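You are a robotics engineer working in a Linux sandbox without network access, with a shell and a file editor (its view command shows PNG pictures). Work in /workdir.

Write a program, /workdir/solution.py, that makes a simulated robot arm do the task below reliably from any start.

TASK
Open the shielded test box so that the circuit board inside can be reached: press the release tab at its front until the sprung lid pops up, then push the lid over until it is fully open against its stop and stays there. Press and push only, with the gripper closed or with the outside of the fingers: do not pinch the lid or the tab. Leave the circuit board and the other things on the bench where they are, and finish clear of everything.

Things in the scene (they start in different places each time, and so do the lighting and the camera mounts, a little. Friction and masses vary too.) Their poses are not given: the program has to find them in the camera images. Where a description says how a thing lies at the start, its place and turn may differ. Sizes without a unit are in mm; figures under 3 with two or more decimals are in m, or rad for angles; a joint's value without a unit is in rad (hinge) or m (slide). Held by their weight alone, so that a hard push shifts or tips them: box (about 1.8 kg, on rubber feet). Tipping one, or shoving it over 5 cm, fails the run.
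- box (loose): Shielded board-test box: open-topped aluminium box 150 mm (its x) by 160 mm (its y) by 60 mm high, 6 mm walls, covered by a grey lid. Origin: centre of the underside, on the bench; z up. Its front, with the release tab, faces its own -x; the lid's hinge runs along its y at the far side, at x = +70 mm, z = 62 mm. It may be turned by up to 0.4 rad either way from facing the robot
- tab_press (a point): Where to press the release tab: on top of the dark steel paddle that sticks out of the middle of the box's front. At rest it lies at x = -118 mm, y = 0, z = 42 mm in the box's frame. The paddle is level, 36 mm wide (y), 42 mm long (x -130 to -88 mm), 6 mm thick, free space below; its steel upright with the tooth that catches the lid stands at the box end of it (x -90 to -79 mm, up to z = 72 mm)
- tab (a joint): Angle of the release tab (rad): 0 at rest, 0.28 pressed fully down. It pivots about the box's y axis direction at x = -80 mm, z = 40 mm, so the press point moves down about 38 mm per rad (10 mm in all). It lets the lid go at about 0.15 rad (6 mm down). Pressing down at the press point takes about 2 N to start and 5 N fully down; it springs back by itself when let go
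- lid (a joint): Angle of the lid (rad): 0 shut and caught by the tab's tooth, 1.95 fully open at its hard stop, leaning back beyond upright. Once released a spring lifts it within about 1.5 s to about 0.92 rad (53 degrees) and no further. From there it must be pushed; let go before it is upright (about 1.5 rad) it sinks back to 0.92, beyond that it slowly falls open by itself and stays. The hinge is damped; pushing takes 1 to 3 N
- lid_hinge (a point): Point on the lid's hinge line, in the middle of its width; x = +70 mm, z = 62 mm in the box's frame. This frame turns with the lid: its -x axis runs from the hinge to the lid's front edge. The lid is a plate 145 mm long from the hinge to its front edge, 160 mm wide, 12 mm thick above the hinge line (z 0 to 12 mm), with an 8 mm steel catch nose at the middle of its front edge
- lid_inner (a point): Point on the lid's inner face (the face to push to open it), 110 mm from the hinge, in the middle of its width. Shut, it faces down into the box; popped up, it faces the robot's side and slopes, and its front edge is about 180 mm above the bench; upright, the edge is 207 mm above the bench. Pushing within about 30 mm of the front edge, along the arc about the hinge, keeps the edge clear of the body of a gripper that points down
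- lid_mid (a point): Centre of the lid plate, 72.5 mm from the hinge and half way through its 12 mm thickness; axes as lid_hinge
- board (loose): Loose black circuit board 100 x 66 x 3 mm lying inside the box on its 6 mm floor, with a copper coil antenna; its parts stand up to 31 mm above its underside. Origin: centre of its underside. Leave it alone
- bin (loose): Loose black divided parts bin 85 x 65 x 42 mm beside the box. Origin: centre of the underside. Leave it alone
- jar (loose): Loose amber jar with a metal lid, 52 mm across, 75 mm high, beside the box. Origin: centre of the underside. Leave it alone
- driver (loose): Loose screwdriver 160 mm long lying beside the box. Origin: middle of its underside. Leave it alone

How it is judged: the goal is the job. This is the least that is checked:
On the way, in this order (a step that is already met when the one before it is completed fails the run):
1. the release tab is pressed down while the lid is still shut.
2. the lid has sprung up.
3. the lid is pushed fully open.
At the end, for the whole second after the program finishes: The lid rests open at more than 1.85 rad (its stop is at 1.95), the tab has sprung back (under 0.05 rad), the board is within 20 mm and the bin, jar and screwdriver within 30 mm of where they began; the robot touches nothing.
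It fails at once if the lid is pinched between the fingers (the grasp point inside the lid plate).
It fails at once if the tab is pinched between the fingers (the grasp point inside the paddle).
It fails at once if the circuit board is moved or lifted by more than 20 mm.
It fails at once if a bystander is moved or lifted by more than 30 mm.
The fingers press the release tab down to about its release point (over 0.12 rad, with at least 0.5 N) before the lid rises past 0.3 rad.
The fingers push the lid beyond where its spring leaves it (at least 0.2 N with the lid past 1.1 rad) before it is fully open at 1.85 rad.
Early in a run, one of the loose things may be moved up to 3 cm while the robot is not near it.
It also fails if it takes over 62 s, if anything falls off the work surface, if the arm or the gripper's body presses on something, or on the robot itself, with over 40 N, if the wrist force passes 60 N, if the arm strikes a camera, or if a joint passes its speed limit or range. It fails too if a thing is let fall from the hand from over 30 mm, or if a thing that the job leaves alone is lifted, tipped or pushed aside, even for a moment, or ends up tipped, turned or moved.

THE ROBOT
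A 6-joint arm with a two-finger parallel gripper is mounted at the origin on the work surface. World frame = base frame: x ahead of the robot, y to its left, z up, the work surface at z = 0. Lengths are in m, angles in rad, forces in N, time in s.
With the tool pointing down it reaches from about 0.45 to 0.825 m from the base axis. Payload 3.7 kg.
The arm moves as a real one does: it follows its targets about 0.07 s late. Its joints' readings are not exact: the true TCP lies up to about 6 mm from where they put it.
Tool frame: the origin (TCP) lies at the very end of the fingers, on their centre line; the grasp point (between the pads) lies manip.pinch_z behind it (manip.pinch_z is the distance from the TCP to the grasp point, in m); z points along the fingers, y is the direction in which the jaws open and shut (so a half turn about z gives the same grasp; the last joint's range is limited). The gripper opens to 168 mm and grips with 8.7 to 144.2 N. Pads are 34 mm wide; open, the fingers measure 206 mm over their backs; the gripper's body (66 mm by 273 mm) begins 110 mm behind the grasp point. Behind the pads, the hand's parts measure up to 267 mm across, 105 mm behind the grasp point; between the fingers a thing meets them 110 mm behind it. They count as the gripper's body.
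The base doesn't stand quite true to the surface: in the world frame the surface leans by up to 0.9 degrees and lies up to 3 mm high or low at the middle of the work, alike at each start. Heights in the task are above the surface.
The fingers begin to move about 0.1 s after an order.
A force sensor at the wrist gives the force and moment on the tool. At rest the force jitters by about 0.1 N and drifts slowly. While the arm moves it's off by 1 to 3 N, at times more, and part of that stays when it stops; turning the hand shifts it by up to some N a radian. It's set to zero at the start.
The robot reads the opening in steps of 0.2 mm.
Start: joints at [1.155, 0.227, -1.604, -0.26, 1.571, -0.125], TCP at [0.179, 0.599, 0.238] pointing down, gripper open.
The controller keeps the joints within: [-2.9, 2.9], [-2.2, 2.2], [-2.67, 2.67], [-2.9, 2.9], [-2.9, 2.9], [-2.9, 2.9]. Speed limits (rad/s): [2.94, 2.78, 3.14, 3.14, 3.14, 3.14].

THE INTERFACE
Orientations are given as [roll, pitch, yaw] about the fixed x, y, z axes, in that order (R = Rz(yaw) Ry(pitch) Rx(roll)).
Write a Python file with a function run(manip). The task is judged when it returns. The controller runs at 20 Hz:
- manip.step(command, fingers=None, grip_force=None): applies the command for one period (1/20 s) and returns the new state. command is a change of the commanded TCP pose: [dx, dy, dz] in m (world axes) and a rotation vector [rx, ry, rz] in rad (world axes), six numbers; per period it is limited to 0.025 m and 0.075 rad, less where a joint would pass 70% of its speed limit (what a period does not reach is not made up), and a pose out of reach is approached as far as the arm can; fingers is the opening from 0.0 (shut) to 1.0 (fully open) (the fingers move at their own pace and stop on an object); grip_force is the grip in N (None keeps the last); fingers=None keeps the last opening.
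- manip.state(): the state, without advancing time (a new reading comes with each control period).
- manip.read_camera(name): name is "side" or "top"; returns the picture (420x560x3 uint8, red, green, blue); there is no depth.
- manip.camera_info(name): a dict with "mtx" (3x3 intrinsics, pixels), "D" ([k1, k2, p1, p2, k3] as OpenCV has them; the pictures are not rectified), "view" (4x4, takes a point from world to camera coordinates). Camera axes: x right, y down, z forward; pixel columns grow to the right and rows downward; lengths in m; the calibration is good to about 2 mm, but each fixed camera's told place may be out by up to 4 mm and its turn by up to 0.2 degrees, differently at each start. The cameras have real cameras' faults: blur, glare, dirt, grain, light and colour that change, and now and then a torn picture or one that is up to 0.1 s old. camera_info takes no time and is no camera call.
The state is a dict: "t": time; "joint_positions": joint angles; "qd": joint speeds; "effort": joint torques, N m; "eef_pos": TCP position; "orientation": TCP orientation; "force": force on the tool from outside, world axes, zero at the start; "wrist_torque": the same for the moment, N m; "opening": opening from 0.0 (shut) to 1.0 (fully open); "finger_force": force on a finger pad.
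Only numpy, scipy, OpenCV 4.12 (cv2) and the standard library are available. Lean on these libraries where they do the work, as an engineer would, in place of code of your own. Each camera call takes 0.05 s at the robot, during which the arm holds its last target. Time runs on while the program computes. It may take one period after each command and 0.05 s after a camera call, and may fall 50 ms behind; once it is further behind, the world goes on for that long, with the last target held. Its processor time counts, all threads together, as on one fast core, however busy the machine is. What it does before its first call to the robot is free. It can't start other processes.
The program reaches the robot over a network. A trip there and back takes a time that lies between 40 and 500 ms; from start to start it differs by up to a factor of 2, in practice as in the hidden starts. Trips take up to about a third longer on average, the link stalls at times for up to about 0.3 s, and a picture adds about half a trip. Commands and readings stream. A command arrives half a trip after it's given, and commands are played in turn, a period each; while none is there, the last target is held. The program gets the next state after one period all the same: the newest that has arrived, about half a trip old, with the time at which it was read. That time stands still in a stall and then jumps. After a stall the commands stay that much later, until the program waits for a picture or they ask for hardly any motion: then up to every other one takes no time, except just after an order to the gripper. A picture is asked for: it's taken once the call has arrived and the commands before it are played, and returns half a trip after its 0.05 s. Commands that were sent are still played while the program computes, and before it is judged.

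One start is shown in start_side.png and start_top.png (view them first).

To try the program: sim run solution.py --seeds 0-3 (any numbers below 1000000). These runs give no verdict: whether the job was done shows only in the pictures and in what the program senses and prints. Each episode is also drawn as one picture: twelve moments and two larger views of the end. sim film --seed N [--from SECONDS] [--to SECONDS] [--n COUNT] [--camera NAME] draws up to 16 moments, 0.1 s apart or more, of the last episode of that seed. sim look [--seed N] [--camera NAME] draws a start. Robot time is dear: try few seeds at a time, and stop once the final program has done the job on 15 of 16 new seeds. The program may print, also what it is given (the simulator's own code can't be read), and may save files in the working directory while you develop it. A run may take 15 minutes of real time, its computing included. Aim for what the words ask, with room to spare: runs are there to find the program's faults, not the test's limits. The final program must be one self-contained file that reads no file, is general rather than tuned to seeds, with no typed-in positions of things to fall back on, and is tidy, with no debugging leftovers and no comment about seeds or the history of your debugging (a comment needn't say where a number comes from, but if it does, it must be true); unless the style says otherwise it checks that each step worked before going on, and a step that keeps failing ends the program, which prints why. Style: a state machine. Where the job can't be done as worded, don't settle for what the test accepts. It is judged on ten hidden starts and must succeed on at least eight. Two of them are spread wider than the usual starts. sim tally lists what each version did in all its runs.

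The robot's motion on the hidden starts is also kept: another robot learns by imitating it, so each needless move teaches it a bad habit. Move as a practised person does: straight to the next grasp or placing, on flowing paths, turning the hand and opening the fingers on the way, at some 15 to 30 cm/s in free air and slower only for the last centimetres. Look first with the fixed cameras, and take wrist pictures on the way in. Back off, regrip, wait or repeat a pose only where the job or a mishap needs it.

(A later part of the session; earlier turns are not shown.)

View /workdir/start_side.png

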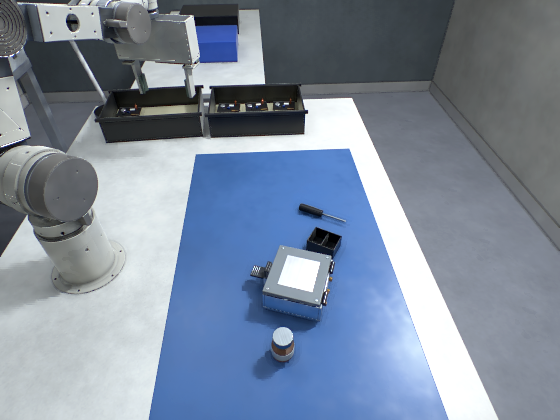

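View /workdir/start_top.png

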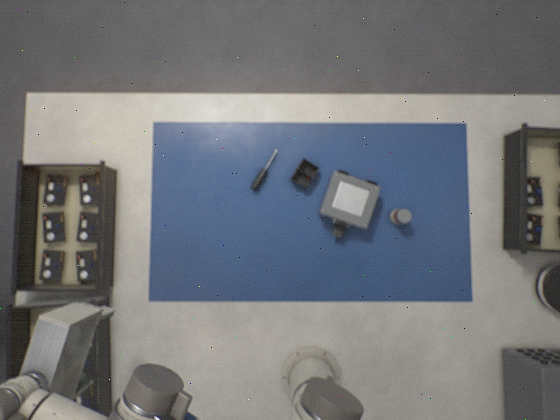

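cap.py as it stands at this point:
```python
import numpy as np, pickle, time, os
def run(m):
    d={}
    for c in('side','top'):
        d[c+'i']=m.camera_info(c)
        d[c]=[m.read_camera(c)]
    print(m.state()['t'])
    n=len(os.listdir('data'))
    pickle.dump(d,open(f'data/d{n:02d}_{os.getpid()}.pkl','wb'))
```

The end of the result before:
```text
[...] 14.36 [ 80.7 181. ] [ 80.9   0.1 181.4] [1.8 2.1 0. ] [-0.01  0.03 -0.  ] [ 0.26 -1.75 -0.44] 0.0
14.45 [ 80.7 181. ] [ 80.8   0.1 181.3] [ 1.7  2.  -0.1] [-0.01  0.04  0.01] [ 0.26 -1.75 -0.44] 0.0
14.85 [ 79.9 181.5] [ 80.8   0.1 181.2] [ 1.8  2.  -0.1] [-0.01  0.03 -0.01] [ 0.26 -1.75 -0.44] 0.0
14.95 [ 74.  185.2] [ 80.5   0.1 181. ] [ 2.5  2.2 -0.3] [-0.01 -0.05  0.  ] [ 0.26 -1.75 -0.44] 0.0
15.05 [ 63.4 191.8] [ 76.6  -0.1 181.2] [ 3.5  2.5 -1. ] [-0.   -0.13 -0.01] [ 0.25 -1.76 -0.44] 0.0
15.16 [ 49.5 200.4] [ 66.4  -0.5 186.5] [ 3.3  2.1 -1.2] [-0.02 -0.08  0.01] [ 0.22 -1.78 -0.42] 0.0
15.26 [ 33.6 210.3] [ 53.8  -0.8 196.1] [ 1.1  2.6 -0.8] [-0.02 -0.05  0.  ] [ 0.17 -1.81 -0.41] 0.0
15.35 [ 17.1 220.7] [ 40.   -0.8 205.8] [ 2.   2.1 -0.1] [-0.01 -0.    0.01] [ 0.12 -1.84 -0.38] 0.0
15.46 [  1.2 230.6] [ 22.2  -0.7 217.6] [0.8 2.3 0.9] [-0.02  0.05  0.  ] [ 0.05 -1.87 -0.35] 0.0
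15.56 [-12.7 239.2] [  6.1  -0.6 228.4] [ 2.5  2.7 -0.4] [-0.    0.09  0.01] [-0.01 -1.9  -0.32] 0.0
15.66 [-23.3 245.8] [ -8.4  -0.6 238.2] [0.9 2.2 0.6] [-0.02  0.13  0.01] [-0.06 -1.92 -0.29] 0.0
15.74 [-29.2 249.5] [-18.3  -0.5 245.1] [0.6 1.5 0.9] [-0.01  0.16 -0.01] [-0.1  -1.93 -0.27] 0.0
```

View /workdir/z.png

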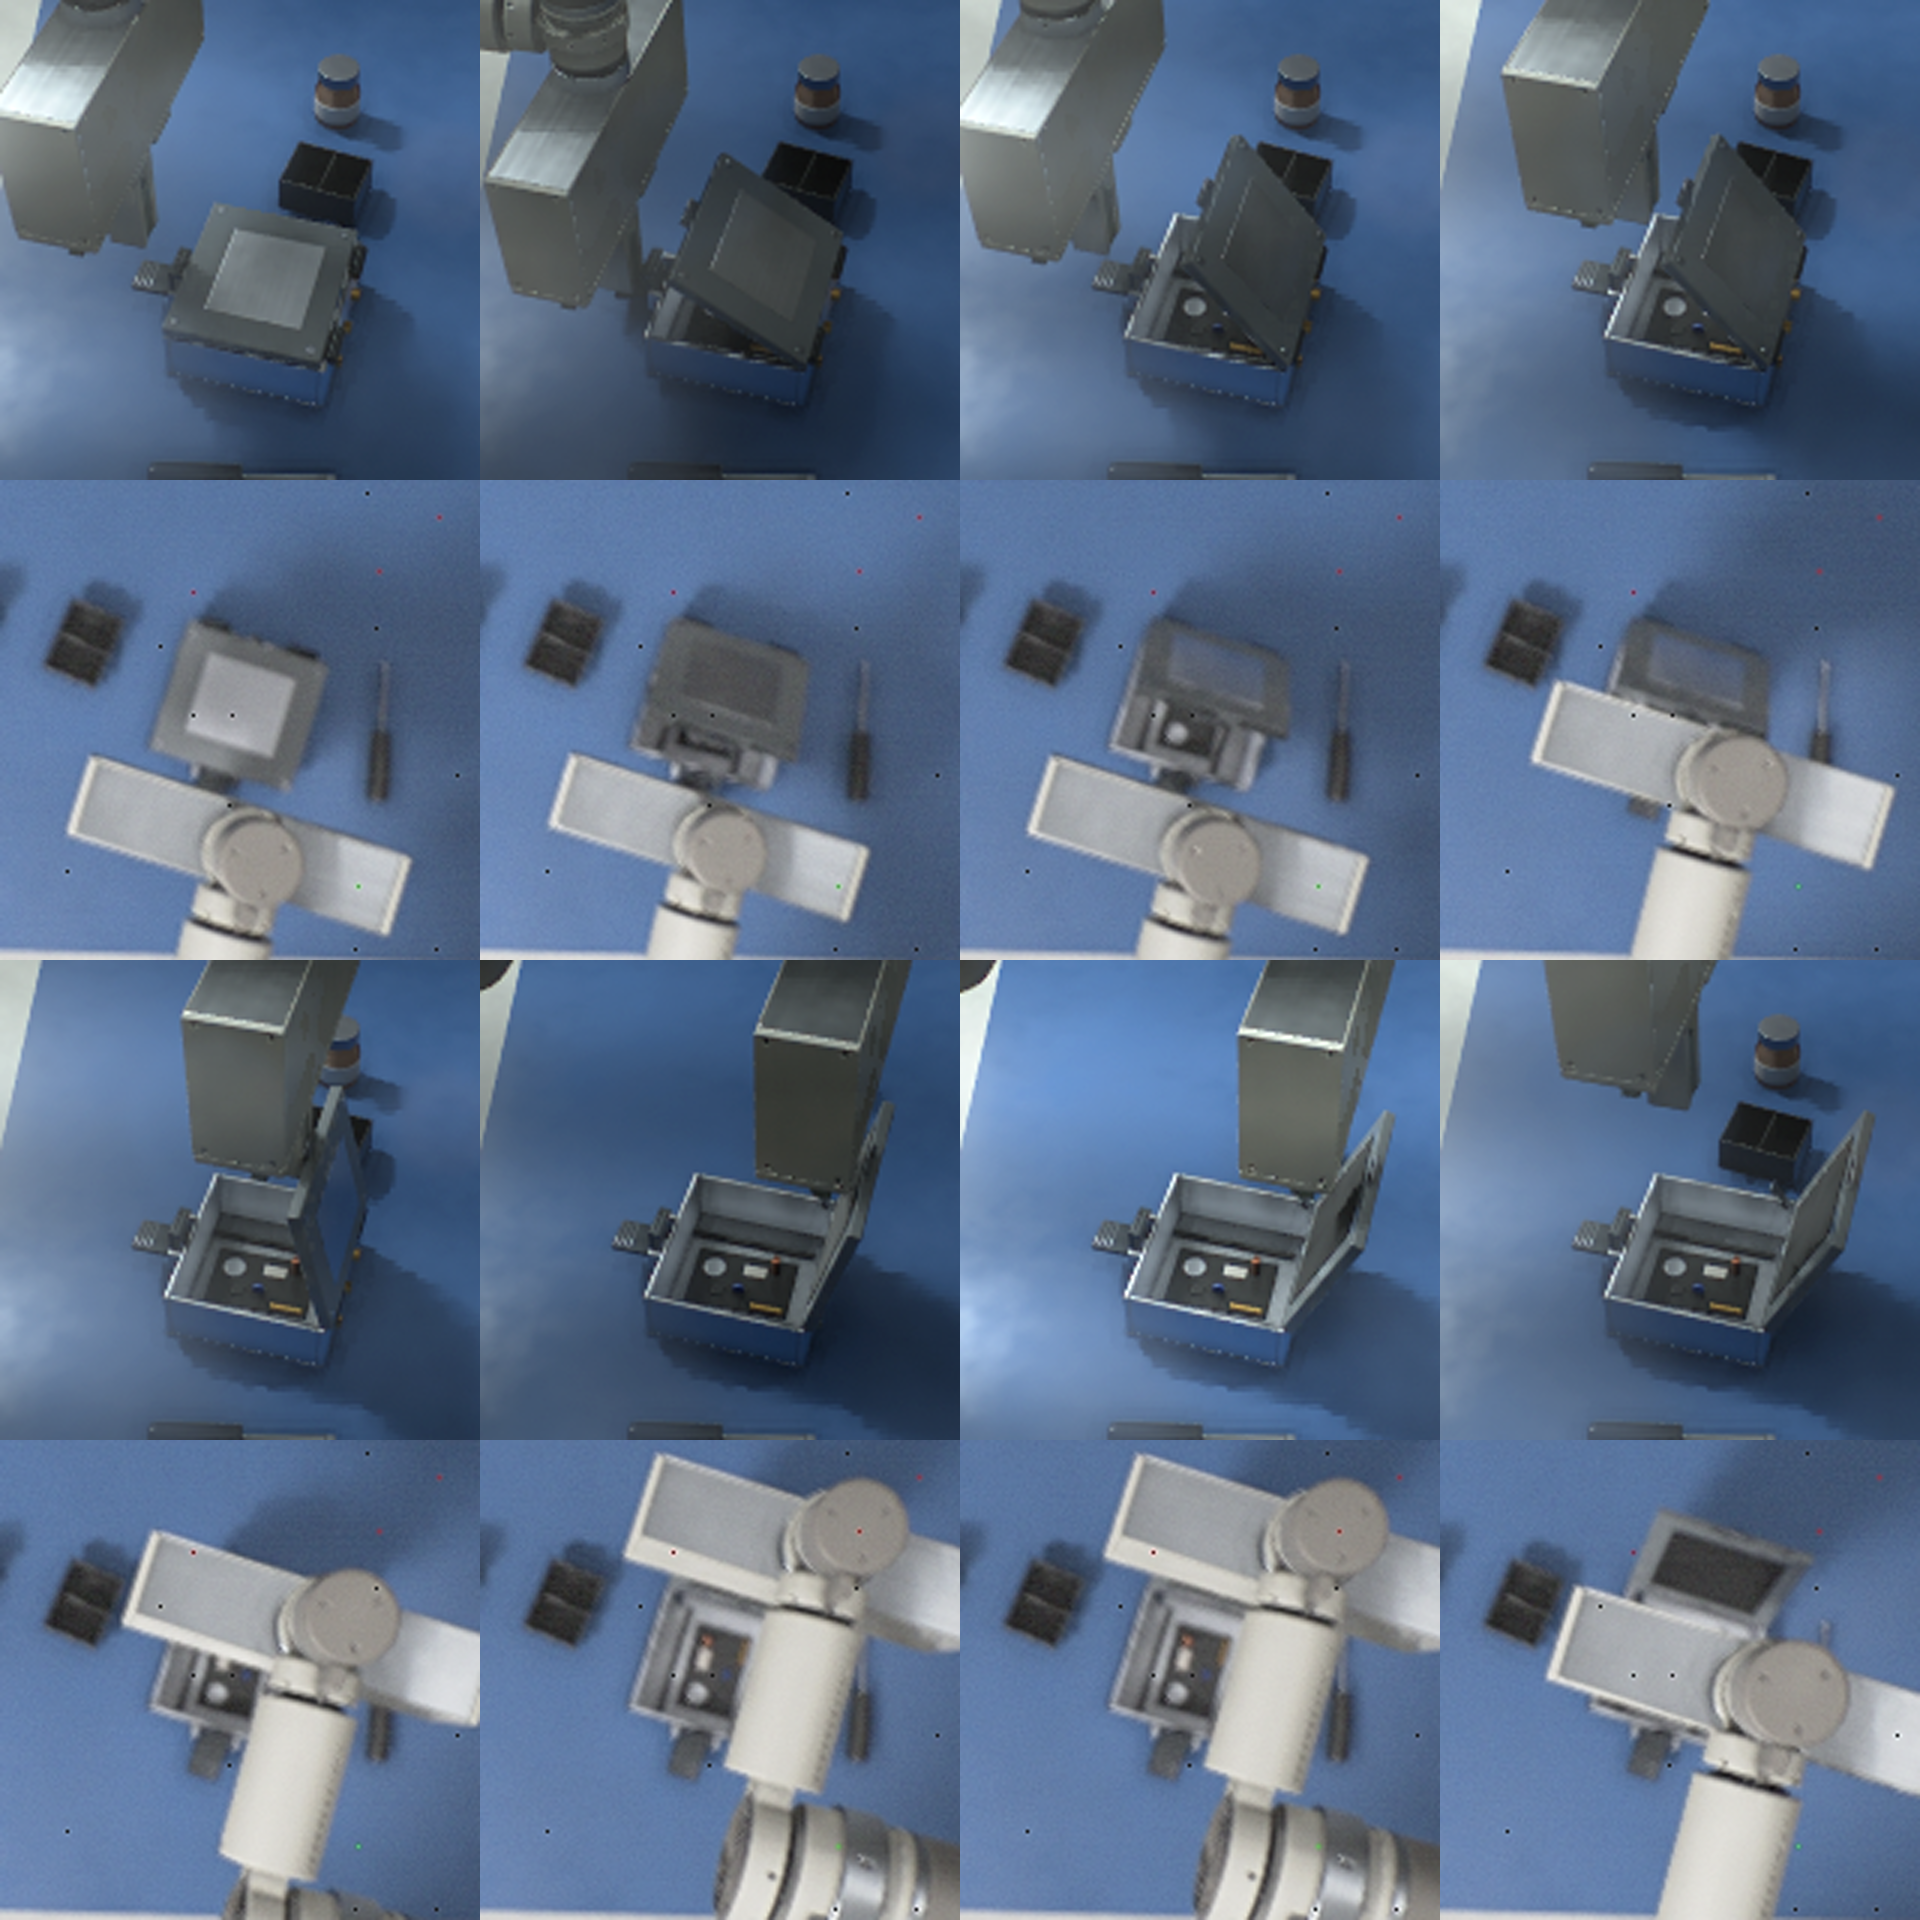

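```bash
cd /workdir; cat > k.py <<'E'
import pickle,numpy as np
from scipy.optimize import least_squares
L=pickle.load(open('ex_534.pkl','rb'))
q=np.array([s['joint_positions'] for _,s in L['s']]);p=np.array([s['eef_pos'] for _,s in L['s']])
r=p[:,0]*np.cos(q[:,0])+p[:,1]*np.sin(q[:,0]);t=-p[:,0]*np.sin(q[:,0])+p[:,1]*np.cos(q[:,0]);print(t.mean(),t.std())
a=q[:,1];b=q[:,1]-q[:,2];c=b+q[:,3]
A=np.c_[np.exp(1j*a),np.exp(1j*b),np.exp(1j*c),0*a+1];w=p[:,2]+1j*r
x=np.linalg.lstsq(A,w,rcond=None)[0];print(x.round(4),abs(A@x-w).max())
for R in(.45,.415,.40,.38,.36,.34):
  o=[]
  for lean in(0,.05,.1,.15,.2):
    c=np.pi/2+lean
    def f(u):
        e=x@[np.exp(1j*u[0]),np.exp(1j*(u[0]-u[1])),np.exp(1j*c),1]-(.03+1j*R);return[e.real,e.imag]
    o.append(least_squares(f,[.1,-2.5]).x[1].round(3))
  print(R,*o)
E
python3 k.py
```

```text
0.07805662251123008 0.00015185963092324034
[0.3346+0.j     0.3257-0.j     0.2302+0.3134j 0.3096+0.j    ] 4.812566563347857e-07
0.45 -2.455 -2.398 -2.338 -2.277 -2.213
0.415 -2.565 -2.508 -2.449 -2.388 -2.326
0.4 -2.612 -2.555 -2.496 -2.435 -2.373
0.38 -2.673 -2.616 -2.557 -2.496 -2.435
0.36 -2.733 -2.676 -2.617 -2.557 -2.495
0.34 -2.793 -2.735 -2.676 -2.616 -2.554
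```

```bash
cd /workdir; cat > solution.py <<'E'
"""Open the shielded test box: press its release tab, then push the popped lid over.

The box's pose and the lid's angle come from fitting an edge model to both fixed
cameras. The tab is pressed by feel. The gripper stays shut, with its long body
parallel to the hinge, which keeps it out of the lid's swing.

A box pose is [x, y, yaw]. A hand pose is [x, y, z, yaw, lean], where lean tips
the wrist away from the robot.
"""
import cv2
import numpy as np
from scipy.interpolate import CubicSpline
from scipy.spatial.transform import Rotation

DT = 0.05
CAMERAS = ("side", "top")
MAX_TRIES = 3

# Geometry in the box's frame (m, rad).
HINGE_X, HINGE_Z = 0.070, 0.062
LID_LENGTH, LID_HALF_WIDTH, LID_THICKNESS = 0.145, 0.080, 0.012
NOSE_RADIUS = 0.153
LID_POPPED, LID_UPRIGHT, LID_STOP = 0.92, 1.5, 1.95
PADDLE_Z = 0.042
FINGER_HALF_WIDTH = 0.017

# Pressing. Half the fingertip overhangs the paddle, to stay clear of the upright.
PRESS_X = -0.130
HOVER_Z = 0.095
PRESS_DEPTH = 0.0075
HEIGHT_DOUBT = 0.010
TOUCH_FORCE, PRESS_FORCE_LIMIT = 1.5, 9.0
TOUCH_SPEED = 0.022
MAX_LEAD = 0.007

# Pushing. The hand stops just short of the stop, since pressing on it would rock the box.
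PUSH_OVERLAP = 0.035
PUSH_END = 1.88
PUSH_SPEED, PUSH_FORCE_LIMIT = 0.11, 6.0

FREE_SPEED, ACCELERATION = 0.29, 0.5

# Seeing.
MIN_BOX_SCORE, MIN_LID_SCORE = 0.45, 0.25
LID_RISEN, LID_OPEN = 0.3, 1.88


class StepFailed(Exception):
    """The job cannot go on."""


# ---------------------------------------------------------------- vision

def rectangle(x0, x1, half_width, z, pieces):
    """Outline as segments, indexed [side (-y, +x, +y, -x), piece, end, xyz]."""
    corners = np.array([[x0, -half_width, z], [x1, -half_width, z],
                        [x1, half_width, z], [x0, half_width, z]])
    cuts = np.linspace(corners, np.roll(corners, -1, 0), pieces + 1, axis=1)
    return np.stack([cuts[:, :-1], cuts[:, 1:]], axis=2)


# The lid's edges in the hinge's frame; PLATE is the metal plate on its outer face.
OUTER_FACE = rectangle(-LID_LENGTH, 0, LID_HALF_WIDTH, LID_THICKNESS, 3)
INNER_FACE = rectangle(-LID_LENGTH, 0, LID_HALF_WIDTH, 0, 3)
PLATE = rectangle(-0.115, -0.025, 0.050, LID_THICKNESS + 0.001, 2)
SIDE_NORMALS = np.array([[0, -1, 0], [1, 0, 0], [0, 1, 0], [-1, 0, 0]])
HINGE = np.array([HINGE_X, 0, HINGE_Z])
SHUT_LID = np.concatenate([OUTER_FACE.reshape(-1, 2, 3), PLATE.reshape(-1, 2, 3)]) + HINGE


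def place(boxes, segments):
    """Segments of the box's frame in the world, once for each box pose."""
    x, y, yaw = np.atleast_2d(boxes).T[..., None, None]
    u, v, z = np.moveaxis(segments, -1, 0)
    c, s = np.cos(yaw), np.sin(yaw)
    return np.stack(np.broadcast_arrays(x + c * u - s * v, y + s * u + c * v, z), axis=-1)


def saturate(contrast):
    """Map contrast to 0..1, so that no single harsh edge outvotes the others."""
    return contrast / (contrast + 0.06)


class View:
    """One picture, as log brightness and blueness, with its calibration."""

    def __init__(self, image, info):
        mtx, view = np.asarray(info["mtx"]), np.asarray(info["view"])
        if np.any(info["D"]):
            image = cv2.undistort(image, mtx, np.asarray(info["D"]))
        self.projection = mtx @ view[:3]
        self.centre = np.linalg.inv(view)[:3, 3]
        median = cv2.medianBlur(image, 3)
        image = np.where(cv2.absdiff(image, median) > 40, median, image)
        r, g, b = cv2.split(cv2.log(cv2.GaussianBlur(image.astype(np.float32), (0, 0), 0.8) + 25))
        self.features = cv2.merge([(r + g + b) / 3, 1.5 * (b - r)])
        self.gradient = cv2.merge([cv2.Sobel(self.features, -1, 1, 0, scale=1 / 8),
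                                   cv2.Sobel(self.features, -1, 0, 1, scale=1 / 8)])

    def edge_strength(self, segments):
        """How strong an edge lies along each world segment [set, segment, end, xyz]."""
        ends = segments @ self.projection[:, :3].T + self.projection[:, 3]
        ends = (ends[..., :2] / ends[..., 2:]).astype(np.float32)
        start, span = ends[..., :1, :], ends[..., 1:, :] - ends[..., :1, :]
        pixels = start + span * np.linspace(0.08, 0.92, 7, dtype=np.float32)[:, None]
        samples = cv2.remap(self.gradient, pixels.reshape(len(pixels), -1, 2), None, cv2.INTER_LINEAR)
        mean = samples.reshape(*pixels.shape[:-1], 4).mean(axis=-2)
        along = span[..., 0, :] / (np.linalg.norm(span, axis=-1) + 1e-6)
        across = mean[..., :2] * along[..., 1:] - mean[..., 2:] * along[..., :1]
        return saturate(np.linalg.norm(across, axis=-1))


def search_box(views, centre, size, yaws):
    """Rough box pose: the best lid-sized rectangle in a square of the lid's plane."""
    cell = 0.005
    n = round(size / cell)
    front, back, side = (round(d / cell) for d in (HINGE_X - LID_LENGTH, HINGE_X, LID_HALF_WIDTH))
    found = []
    for yaw in yaws:
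        c, s = cell * np.cos(yaw), cell * np.sin(yaw)
        grid = np.array([[c, -s, 0], [s, c, 0], [0, 0, HINGE_Z + LID_THICKNESS], [0, 0, 1]])
        grid[:2, 2] = centre - grid[:2, :2] @ [n / 2, n / 2]
        votes = 0
        for view in views:
            plan = cv2.warpPerspective(view.features, view.projection @ grid, (n, n),
                                       flags=cv2.INTER_LINEAR | cv2.WARP_INVERSE_MAP,
                                       borderMode=cv2.BORDER_REPLICATE)
            for axis, line, offsets in ((1, (1, 27), (front, back)), (0, (25, 1), (-side, side))):
                slope = cv2.blur(cv2.Sobel(plan, -1, axis, 1 - axis, scale=1 / 8), line)
                edges = saturate(cv2.magnitude(*cv2.split(slope)))
                votes = votes + sum(np.roll(edges, -offset, axis) for offset in offsets)
        _, best, _, (i, j) = cv2.minMaxLoc(votes)
        found.append((best, *(grid @ [i, j, 1])[:2], yaw))
    return np.array(max(found)[1:])


def refine_box(views, biases, box):
    """Best box pose near `box` and its score; each view sees it shifted by its bias."""
    pattern = np.mgrid[-2:3, -2:3, -2:3].reshape(3, -1).T * [1, 1, 8]
    for step in (0.004, 0.002, 0.001, 0.0004):
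        trials = box + pattern * step
        scores = np.mean([view.edge_strength(place(trials + bias, SHUT_LID)).mean(axis=1)
                          for view, bias in zip(views, biases)], axis=0)
        box = trials[scores.argmax()]
    return box, scores.max()


def lid_scores(view, box, angles):
    """For each lid angle, the mean strength of the lid's edges that face the camera."""
    camera = Rotation.from_euler("z", -box[2]).apply(view.centre - [box[0], box[1], 0])
    turns = Rotation.from_euler("y", angles[:, None]).as_matrix()
    eye = (camera - HINGE) @ turns
    sees_outer, sees_inner = eye[:, 2:] > LID_THICKNESS, eye[:, 2:] < 0
    sees_side = eye @ SIDE_NORMALS.T > [LID_HALF_WIDTH, 0, LID_HALF_WIDTH, LID_LENGTH]
    swings = SIDE_NORMALS[:, 0] <= 0
    total = count = 0
    for edges, seen in ((OUTER_FACE, (sees_outer | sees_side) & swings),
                        (INNER_FACE, (sees_inner | sees_side) & swings),
                        (PLATE, np.tile(eye[:, 2:] > 0.2, 4))):
        turned = np.einsum("aij,sej->asei", turns, edges.reshape(-1, 2, 3)) + HINGE
        seen = np.repeat(seen, edges.shape[1], axis=1)
        total = total + (view.edge_strength(place(box, turned)) * seen).sum(axis=1)
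        count = count + seen.sum(axis=1)
    return total / count


def fit_lid(views, biases, box):
    """The lid's angle and the score of that fit."""
    angles = np.arange(0, LID_STOP + 0.1, 0.01)
    scores = np.mean([lid_scores(view, box + bias, angles) for view, bias in zip(views, biases)], axis=0)
    return angles[scores.argmax()], scores.max()


# ---------------------------------------------------------------- motion

def hand_rotation(pose):
    return Rotation.from_euler("xyz", [np.pi, pose[4], pose[3]])


class Arm:
    """Streams hand poses to the robot, with the gripper shut."""

    def __init__(self, manip):
        self.manip = manip
        self.state = manip.state()
        self.pose = np.r_[self.state["eef_pos"], self.state["orientation"][2], 0]
        self.rotation = Rotation.from_euler("xyz", self.state["orientation"])

    def step(self, pose):
        rotation = hand_rotation(pose)
        command = np.r_[pose[:3] - self.pose[:3], (rotation * self.rotation.inv()).as_rotvec()]
        self.state = self.manip.step(command, fingers=0.0)
        self.pose, self.rotation = pose, rotation

    def hold(self, seconds):
        for _ in range(round(seconds / DT)):
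            self.step(self.pose)

    def follow(self, poses, speeds, stop=lambda: False):
        """Flow through the poses at no more than their speeds. False if `stop` ended it."""
        poses = np.vstack([self.pose, poses])
        chords = np.linalg.norm(np.diff(poses, axis=0) * [1, 1, 1, 0.15, 0.15], axis=1)
        knots = np.r_[0, np.cumsum(chords + 1e-6)]
        way, ds = np.linspace(0, knots[-1], 200, retstep=True)
        limit = np.interp(way, knots[1:], np.broadcast_to(speeds, len(chords)))
        limit[[0, -1]] = 0
        speed = np.sqrt((limit ** 2 + 2 * ACCELERATION * abs(way[:, None] - way)).min(axis=1))
        times = np.r_[0, np.cumsum(2 * ds / (speed[1:] + speed[:-1]))]
        progress = np.interp(np.arange(-DT, times[-1] + 3 * DT, DT), times, way)
        progress = np.convolve(progress, np.ones(3) / 3, "valid")[1:]
        for pose in CubicSpline(knots, poses, bc_type="natural")(progress):
            self.step(pose)
            if stop():
                return False
        return True


# ---------------------------------------------------------------- the job

class BoxOpener:
    """State machine. Each state does one step, checks it, and returns the next state."""

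    def __init__(self, manip):
        self.manip = manip
        self.arm = Arm(manip)
        self.box = None
        self.biases = None
        self.failures = {}

    def run(self):
        state = self.locate
        while state is not None:
            state = state()

    def retry(self, state, reason):
        """Go to `state` after a failure, unless the same failure keeps happening."""
        self.failures[reason] = self.failures.get(reason, 0) + 1
        if self.failures[reason] >= MAX_TRIES:
            raise StepFailed(reason)
        print(f"Trying again: {reason}.")
        return state

    def look(self):
        return [View(self.manip.read_camera(name), self.manip.camera_info(name)) for name in CAMERAS]

    def lid_angle(self):
        """The lid's angle from new pictures; NaN if it cannot be made out."""
        angle, score = fit_lid(self.look(), self.biases, self.box)
        return angle if score > MIN_LID_SCORE else np.nan

    def hand_at(self, x, z, lean=0.0):
        """Hand pose at (x, z) in the box's middle plane."""
        box_x, box_y, yaw = self.box
        return np.array([box_x + x * np.cos(yaw), box_y + x * np.sin(yaw), z, yaw, lean])

    def over_tab(self, z):
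        """Hand pose over the paddle, leaning if the elbow would fold too far otherwise."""
        reach = np.hypot(*self.hand_at(PRESS_X, z)[:2])
        return self.hand_at(PRESS_X, z, np.clip(2.8 * (0.42 - reach), 0, 0.15))

    def against_lid(self, angle):
        """Hand pose that holds the lid at `angle`: by its nose until upright, then by its face."""
        height = NOSE_RADIUS * np.sin(angle) - PUSH_OVERLAP
        ahead = -NOSE_RADIUS * np.cos(angle) if angle < np.pi / 2 else -height / np.tan(angle)
        return self.hand_at(HINGE_X + ahead - FINGER_HALF_WIDTH, HINGE_Z + height)

    def locate(self):
        """Find the box in each camera; what they disagree by is their calibration bias."""
        views = self.look()
        rough = search_box(views, np.array([0.6, 0.0]), 1.0, np.arange(-1.04, 1.05, 0.08))
        boxes, scores = zip(*(refine_box([view], [0], rough) for view in views))
        agree = np.all(abs(boxes[0] - boxes[1]) < [0.016, 0.018, 0.05])
        if min(scores) < MIN_BOX_SCORE or not agree:
            return self.retry(self.locate, "the cameras do not show the box clearly")
        self.box = np.mean(boxes, axis=0)
        self.biases = boxes - self.box
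        return self.approach

    def approach(self):
        """Swing round the base, staying high until over the tab."""
        start, goal = (np.r_[np.hypot(*pose[:2]), np.arctan2(pose[1], pose[0]), pose[2:]]
                       for pose in (self.arm.pose, self.over_tab(HOVER_Z)))
        u = np.linspace(0, 1, 25)[1:]
        radius, bearing, *rest = (start + (goal - start) * np.c_[u, u, u ** 5, u, u]).T
        self.arm.follow(np.column_stack([radius * np.cos(bearing), radius * np.sin(bearing), *rest]), FREE_SPEED)
        return self.confirm

    def confirm(self):
        """Look again before touching, as the box may have been moved meanwhile."""
        views = self.look()
        rough = search_box(views, self.box[:2], 0.32, self.box[2] + np.arange(-0.32, 0.33, 0.08))
        box, score = refine_box(views, self.biases, rough)
        if score < MIN_BOX_SCORE:
            return self.retry(self.confirm, "the box is not to be seen under the hand")
        self.box = box
        hover = self.over_tab(HOVER_Z)
        if np.linalg.norm(hover[:3] - self.arm.pose[:3]) > 0.008:
            self.arm.follow([hover], FREE_SPEED)
        return self.press

    def press(self):
        """Come down on the paddle and press a set depth past the first touch."""
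        arm = self.arm
        start, goal = arm.pose, self.over_tab(HOVER_Z)
        zero = self.manip.state()["force"][2]
        slow_z = PADDLE_Z + HEIGHT_DOUBT
        depth = PRESS_DEPTH + 0.002 * self.failures.get("the lid stayed shut", 0)
        touch_z, speed = None, 0.0
        for _ in range(round(8 / DT)):
            z, felt_z = arm.pose[2], arm.state["eef_pos"][2]
            force = arm.state["force"][2] - zero
            if force < TOUCH_FORCE:
                touch_z = None
            elif touch_z is None:
                touch_z = felt_z
            touching = touch_z is not None and touch_z < slow_z + 0.005
            if force > PRESS_FORCE_LIMIT:
                arm.step(np.r_[arm.pose[:2], felt_z, arm.pose[3:]])
                return self.await_pop
            if touching and z < touch_z - depth + 1e-4:
                return self.await_pop
            bottom = touch_z - depth if touching else PADDLE_Z - HEIGHT_DOUBT - depth
            if felt_z < bottom + 0.001:
                break
            # The readings come late, so near the paddle the target stays close to them.
            bottom = max(bottom, min(felt_z - MAX_LEAD, slow_z - MAX_LEAD / 2))
            speed = min(speed + ACCELERATION * DT, max(TOUCH_SPEED, 4.5 * (z - slow_z)))
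            z = min(z, max(z - speed * DT, bottom))
            pose = start + (goal - start) * np.clip((start[2] - z) / 0.025, 0, 1)
            arm.step(np.r_[pose[:2], z, pose[3:]])
        return self.retry(self.lift_off, "the fingers did not feel the tab")

    def await_pop(self):
        """Hold the tab down until the lid is seen to rise."""
        for _ in range(4):
            if self.lid_angle() > LID_RISEN:
                return self.push
        return self.retry(self.lift_off, "the lid stayed shut")

    def lift_off(self):
        """After a failed press, let go of the tab and see how things stand."""
        self.arm.follow([self.over_tab(HOVER_Z)], FREE_SPEED)
        return self.push if self.lid_angle() > LID_RISEN else self.confirm

    def push(self):
        """In one sweep: off the tab, up to the lid's edge, and over along its arc."""
        arm = self.arm
        lead_in = []
        if arm.pose[2] < HINGE_Z:
            lead_in = [(self.over_tab(0.048), 0.05), (self.over_tab(0.070), 0.15)]
        if arm.pose[2] < HOVER_Z + 0.01:
            lead_in += [(self.hand_at(-0.108, 0.108), 0.2)]
        lead_in += [(self.hand_at(-0.072, 0.132), 0.16)]
        arc = [(self.against_lid(angle), PUSH_SPEED) for angle in np.linspace(LID_POPPED, PUSH_END, 7)]
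        forward = np.array([np.cos(self.box[2]), np.sin(self.box[2]), 0])
        zero = self.manip.state()["force"]

        def blocked():
            at_lid = arm.state["eef_pos"][2] > 0.14
            return at_lid and (zero - arm.state["force"]) @ forward > PUSH_FORCE_LIMIT

        if not arm.follow(*zip(*lead_in, *arc), stop=blocked):
            print("The lid resisted; the push ends here.")
        return self.withdraw

    def withdraw(self):
        """Back away from the lid and up, out of the way of the board and the cameras."""
        self.arm.follow([self.hand_at(-0.09, 0.235)], FREE_SPEED)
        return self.verify

    def verify(self):
        """Finish once the lid is seen resting on its stop."""
        for _ in range(4):
            angle = self.lid_angle()
            if angle > LID_OPEN:
                print(f"The box is open: lid at {angle:.2f} rad.")
                return None
            if angle < LID_UPRIGHT:
                return self.retry(self.push, "the lid sank back")
            self.arm.hold(0.3)
        raise StepFailed("the lid is not seen on its stop")


def run(manip):
    try:
        BoxOpener(manip).run()
    except StepFailed as reason:
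        print(f"Giving up: {reason}.")
E
cat > t2.py <<'E'
from solution import *
import pickle,glob,time
np.set_printoptions(precision=4,suppress=True,linewidth=200)
def loc(vs):
    rough=search_box(vs,np.array([.6,0]),1.,np.arange(-1.04,1.05,.08))
    b,s=zip(*(refine_box([v],[0],rough) for v in vs));return np.mean(b,0),b-np.mean(b,0),s
A=np.arange(0,2.05,.01)
def rep(vs,box,bi):
    S=[lid_scores(v,box+b,A) for v,b in zip(vs,bi)];m=np.mean(S,0);k=m.argmax();o=np.where(abs(A-A[k])>.15,m,0)
    return 'ang %.2f sc %.2f  2nd %.2f sc %.2f | side %.2f top %.2f'%(A[k],m[k],A[o.argmax()],o.max(),A[S[0].argmax()],A[S[1].argmax()])
if __name__=='__main__':
  for f in sorted(glob.glob('data/*')):
    d=pickle.load(open(f,'rb'));vs=[View(d[c][0],d[c+'i']) for c in CAMERAS];box,bi,s=loc(vs);print(box,2000*bi[0],np.array(s),rep(vs,box,bi))
  L=pickle.load(open('ex_534.pkl','rb'))
  for tag,r,s in L['im']:
    t=time.process_time();vs=[View(i,L[c+'i']) for i,c in zip(r,CAMERAS)]
    if tag=='start':box,bi,_=loc(vs)
    print(tag,rep(vs,box,bi),time.process_time()-t)
E
python3 t2.py
```

```text
[0.5662 0.0284 0.3584] [ 3.6 -9.4 -3.2] [0.6862 0.64  ] ang 0.01 sc 0.66  2nd 0.17 sc 0.47 | side 0.01 top 0.00
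[ 0.607  -0.0303 -0.3896] [-4.6  0.2 -4.8] [0.7424 0.6661] ang 0.00 sc 0.70  2nd 0.16 sc 0.54 | side 0.00 top 0.00
[ 0.6215 -0.0922 -0.328 ] [-2.4  3.   6.4] [0.7116 0.5609] ang 0.00 sc 0.65  2nd 0.16 sc 0.52 | side 0.00 top 0.00
[ 0.5912 -0.0985  0.0664] [ 0.4  2.  -4.8] [0.7535 0.6135] ang 0.00 sc 0.69  2nd 0.16 sc 0.51 | side 0.00 top 0.00
[ 0.5138  0.1781 -0.176 ] [-0.4  2.4 -6.4] [0.5581 0.662 ] ang 0.00 sc 0.61  2nd 0.16 sc 0.52 | side 0.00 top 0.04
[ 0.5839  0.002  -0.3384] [ 0.6  0.  -1.6] [0.6669 0.6765] ang 0.00 sc 0.67  2nd 0.16 sc 0.52 | side 0.00 top 0.00
[ 0.561   0.2035 -0.22  ] [-2.   3.4 -1.6] [0.6157 0.6728] ang 0.00 sc 0.65  2nd 0.16 sc 0.55 | side 1.64 top 0.00
[ 0.5642  0.0232 -0.1   ] [ 3.   4.2 -8. ] [0.7023 0.654 ] ang 0.01 sc 0.67  2nd 0.17 sc 0.56 | side 0.00 top 0.01
[0.5417 0.15   0.2248] [-1.6 -4.6 -8. ] [0.7359 0.6651] ang 0.00 sc 0.69  2nd 0.16 sc 0.52 | side 0.00 top 0.03
[ 0.634  -0.0388  0.2184] [-8.   0.8  4.8] [0.7461 0.6147] ang 0.00 sc 0.68  2nd 0.16 sc 0.48 | side 0.00 top 0.00
[ 0.5352 -0.0464 -0.2832] [-2.   8.8  0. ] [0.6824 0.69  ] ang 0.00 sc 0.69  2nd 0.16 sc 0.56 | side 0.00 top 0.00
[ 0.6127  0.0892 -0.3752] [ 4.   3.  -4.8] [0.6641 0.518 ] ang 0.00 sc 0.59  2nd 0.16 sc 0.44 | side 0.00 top 1.39
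[ 0.6386  0.0145 -0.26  ] [-4.6  3.   8. ] [0.7048 0.6718] ang 0.00 sc 0.68  2nd 0.16 sc 0.53 | side 0.00 top 0.00
[ 0.5923  0.1528 -0.1912] [ -4.8   1.  -11.2] [0.7659 0.6302] ang 0.00 sc 0.69  2nd 0.16 sc 0.57 | side 0.00 top 0.00
[0.5614 0.0054 0.2896] [ 0.8 -5.  -3.2] [0.6962 0.6118] ang 0.00 sc 0.67  2nd 0.16 sc 0.47 | side 0.00 top 0.04
[ 0.5399  0.1051 -0.3656] [-2.4 -1.2 -4.8] [0.6026 0.6752] ang 0.01 sc 0.65  2nd 0.17 sc 0.50 | side 0.00 top 0.01
start ang 0.00 sc 0.69  2nd 0.16 sc 0.56 | side 0.00 top 0.00 0.20333705000000002
hover ang 0.00 sc 0.68  2nd 0.16 sc 0.54 | side 0.00 top 0.00 0.03547955500000022
press ang 0.61 sc 0.48  2nd 0.00 sc 0.42 | side 0.59 top 0.00 0.03294670899999996
rise ang 0.00 sc 0.46  2nd 0.90 sc 0.45 | side 0.94 top 0.01 0.0255959429999999
pop ang 0.94 sc 0.49  2nd 0.79 sc 0.38 | side 0.94 top 0.92 0.022085471999999662
mid ang 0.00 sc 0.41  2nd 1.70 sc 0.34 | side 1.36 top 0.03 0.020927043000000367
end ang 0.00 sc 0.47  2nd 1.81 sc 0.43 | side 1.82 top 1.42 0.020811886000000612
end2 ang 0.00 sc 0.46  2nd 1.41 sc 0.42 | side 1.95 top 1.42 0.021773428000000372
fin ang 1.95 sc 0.66  2nd 1.79 sc 0.50 | side 1.95 top 1.91 0.03309953400000065
```

```bash
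cd /workdir; python3 - <<'E'
s=open('solution.py').read()
a=s.index('def lid_scores');b=s.index('# ---------------------------------------------------------------- motion')
s=s[:a]+'''def lid_scores(view, box):
    """For each of LID_ANGLES, the mean strength of the lid's edges that face the camera."""
    camera = Rotation.from_euler("z", -box[2]).apply(view.centre - [box[0], box[1], 0])
    turns = Rotation.from_euler("y", LID_ANGLES[:, None]).as_matrix()
    eye = (camera - HINGE) @ turns
    sees_outer, sees_inner = eye[:, 2:] > LID_THICKNESS, eye[:, 2:] < 0
    sees_side = eye @ SIDE_NORMALS.T > [LID_HALF_WIDTH, 0, LID_HALF_WIDTH, LID_LENGTH]
    swings = SIDE_NORMALS[:, 0] <= 0
    total = count = 0
    for edges, seen in ((OUTER_FACE, (sees_outer | sees_side) & swings),
                        (INNER_FACE, (sees_inner | sees_side) & swings),
                        (PLATE, np.tile(eye[:, 2:] > 0.2, 4))):
        turned = np.einsum("aij,sej->asei", turns, edges.reshape(-1, 2, 3)) + HINGE
        seen = np.repeat(seen, edges.shape[1], axis=1)
        total = total + (view.edge_strength(place(box, turned)) * seen).sum(axis=1)
        count = count + seen.sum(axis=1)
    return total / count


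def fit_lid(views, shut_views, biases, box):
    """The lid's angle and the score of that fit.

    Edges that were there with the lid shut count half, or else the rim of the
    open box would pass for a shut lid.
    """
    scores = np.mean([lid_scores(view, box + bias) - 0.5 * lid_scores(shut, box + bias)
                      for view, shut, bias in zip(views, shut_views, biases)], axis=0)
    return LID_ANGLES[scores.argmax()], scores.max()


'''+s[b:]
s=s.replace("LID_RISEN, LID_OPEN = 0.3, 1.88\n","LID_RISEN, LID_OPEN = 0.3, 1.88\nLID_ANGLES = np.arange(0, LID_STOP + 0.1, 0.01)\n").replace("0.45, 0.25","0.45, 0.15")
s=s.replace("fit_lid(self.look(), self.biases","fit_lid(self.look(), self.shut_views, self.biases").replace("        self.biases = None\n","        self.biases = None\n        self.shut_views = None\n").replace("        self.box = box\n","        self.box, self.shut_views = box, views\n")
open('solution.py','w').write(s)
E
cat > mk.py <<'E'
import sys
W='''

_run=run
def run(m):
    import pickle,os
    L={'s':[],'im':[],'ev':[]}
    for c in CAMERAS:L[c+'i']=m.camera_info(c)
    class P:
        def state(s):return m.state()
        def camera_info(s,n):return m.camera_info(n)
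        def read_camera(s,n):
            i=m.read_camera(n);L['im'].append((cur[0],n,i));return i
        def step(s,c,**k):
            r=m.step(c,**k);L['s'].append((cur[0],np.array(c),r));return r
    cur=['']
    def wrap(n):
        f=getattr(BoxOpener,n)
        def g(self):
            cur[0]=n;r=f(self);L['box']=self.box;L['bias']=self.biases
            L['ev'].append('%s@%.1f'%(n,m.state()['t'])+(str(self.box.round(4)) if n in('locate','confirm') and self.box is not None else ''));return r
        setattr(BoxOpener,n,g)
    for n in 'locate approach confirm press await_pop lift_off push withdraw verify'.split():wrap(n)
    fl=fit_lid
    def f2(*a):
        r=fl(*a);L['ev'].append('(lid %.2f/%.2f)'%r);return r
    globals()['fit_lid']=f2
    EXTRA
    _run(P());print(*L['ev'])
    os.makedirs('/workdir/logs',exist_ok=True)
    pickle.dump(L,open('/workdir/logs/r%02d_%d.pkl'%(len(os.listdir('/workdir/logs')),L['box'][0]*1e4),'wb'))
'''
open('logged.py','w').write(open('solution.py').read()+W.replace('EXTRA',sys.argv[1] if len(sys.argv)>1 else 'pass'))
E
python3 mk.py; sim run logged.py --seeds 0-5
```

```text
seed 0: ran (12.13 s, 0.12 s of it while the program computed)
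  peaks (forces smoothed over 0.04 s; joint_speed as a share of its limit): {'wrist_N': 6.59, 'joint_speed': 0.31}
  printed:
    The box is open: lid at 1.94 rad.
    locate@0.4[ 0.607  -0.0303 -0.3896] approach@3.8 confirm@4.1[ 0.607  -0.0307 -0.3736] press@5.8 (lid 0.21/0.36) (lid 0.52/0.30) await_pop@6.4 push@9.2 withdraw@10.5 (lid 1.94/0.59) verify@10.8
seed 1: ran (11.42 s, 0.1 s of it while the program computed)
  peaks (forces smoothed over 0.04 s; joint_speed as a share of its limit): {'wrist_N': 6.58, 'joint_speed': 0.32}
  printed:
    The box is open: lid at 1.98 rad.
    locate@0.3[0.5662 0.0284 0.3584] approach@3.7 confirm@3.9[0.5668 0.0284 0.3616] press@5.6 (lid 0.40/0.26) await_pop@5.8 push@8.6 withdraw@9.9 (lid 1.98/0.66) verify@10.1
seed 2: ran (12.35 s, 0.1 s of it while the program computed)
  peaks (forces smoothed over 0.04 s; joint_speed as a share of its limit): {'wrist_N': 7.2, 'joint_speed': 0.32}
  printed:
    The box is open: lid at 1.92 rad.
    locate@0.4[ 0.6215 -0.0922 -0.328 ] approach@4.0 confirm@4.3[ 0.6221 -0.0926 -0.3312] press@5.9 (lid 0.24/0.25) (lid 0.62/0.33) await_pop@6.6 push@9.3 withdraw@10.6 (lid 1.92/0.60) verify@11.0
seed 3: ran (12.42 s, 0.11 s of it while the program computed)
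  peaks (forces smoothed over 0.04 s; joint_speed as a share of its limit): {'wrist_N': 6.2, 'joint_speed': 0.32}
  printed:
    The box is open: lid at 1.95 rad.
    locate@0.4[ 0.5912 -0.0985  0.0664] approach@4.1 confirm@4.5[ 0.5912 -0.0985  0.0664] press@6.1 (lid 0.20/0.33) (lid 0.43/0.43) await_pop@6.7 push@9.4 withdraw@10.7 (lid 1.95/0.67) verify@11.1
seed 4: ran (12.26 s, 0.12 s of it while the program computed)
  peaks (forces smoothed over 0.04 s; joint_speed as a share of its limit): {'wrist_N': 6.15, 'joint_speed': 0.31}
  printed:
    The box is open: lid at 1.92 rad.
    locate@0.4[ 0.5839  0.002  -0.3384] approach@3.7 confirm@4.0[ 0.5852  0.0019 -0.3352] press@5.8 (lid 0.13/0.29) (lid 0.56/0.33) await_pop@6.5 push@9.3 withdraw@10.6 (lid 1.92/0.59) verify@10.9
seed 5: ran (10.97 s, 0.13 s of it while the program computed)
  peaks (forces smoothed over 0.04 s; joint_speed as a share of its limit): {'wrist_N': 6.07, 'joint_speed': 0.3}
  printed:
    The box is open: lid at 1.92 rad.
    locate@0.3[ 0.5138  0.1781 -0.176 ] approach@2.9 confirm@3.2[ 0.5142  0.1781 -0.1744] press@4.9 (lid 0.16/0.33) (lid 0.47/0.30) await_pop@5.4 push@8.1 withdraw@9.4 (lid 1.92/0.61) verify@9.7
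seed 0 drawn, picture: /workdir/pics/film_23_0.png
seed 1 drawn, picture: /workdir/pics/film_23_1.png
seed 2 drawn, picture: /workdir/pics/film_23_2.png
seed 3 drawn, picture: /workdir/pics/film_23_3.png
seed 4 drawn, picture: /workdir/pics/film_23_4.png
seed 5 drawn, picture: /workdir/pics/film_23_5.png
6 run
```

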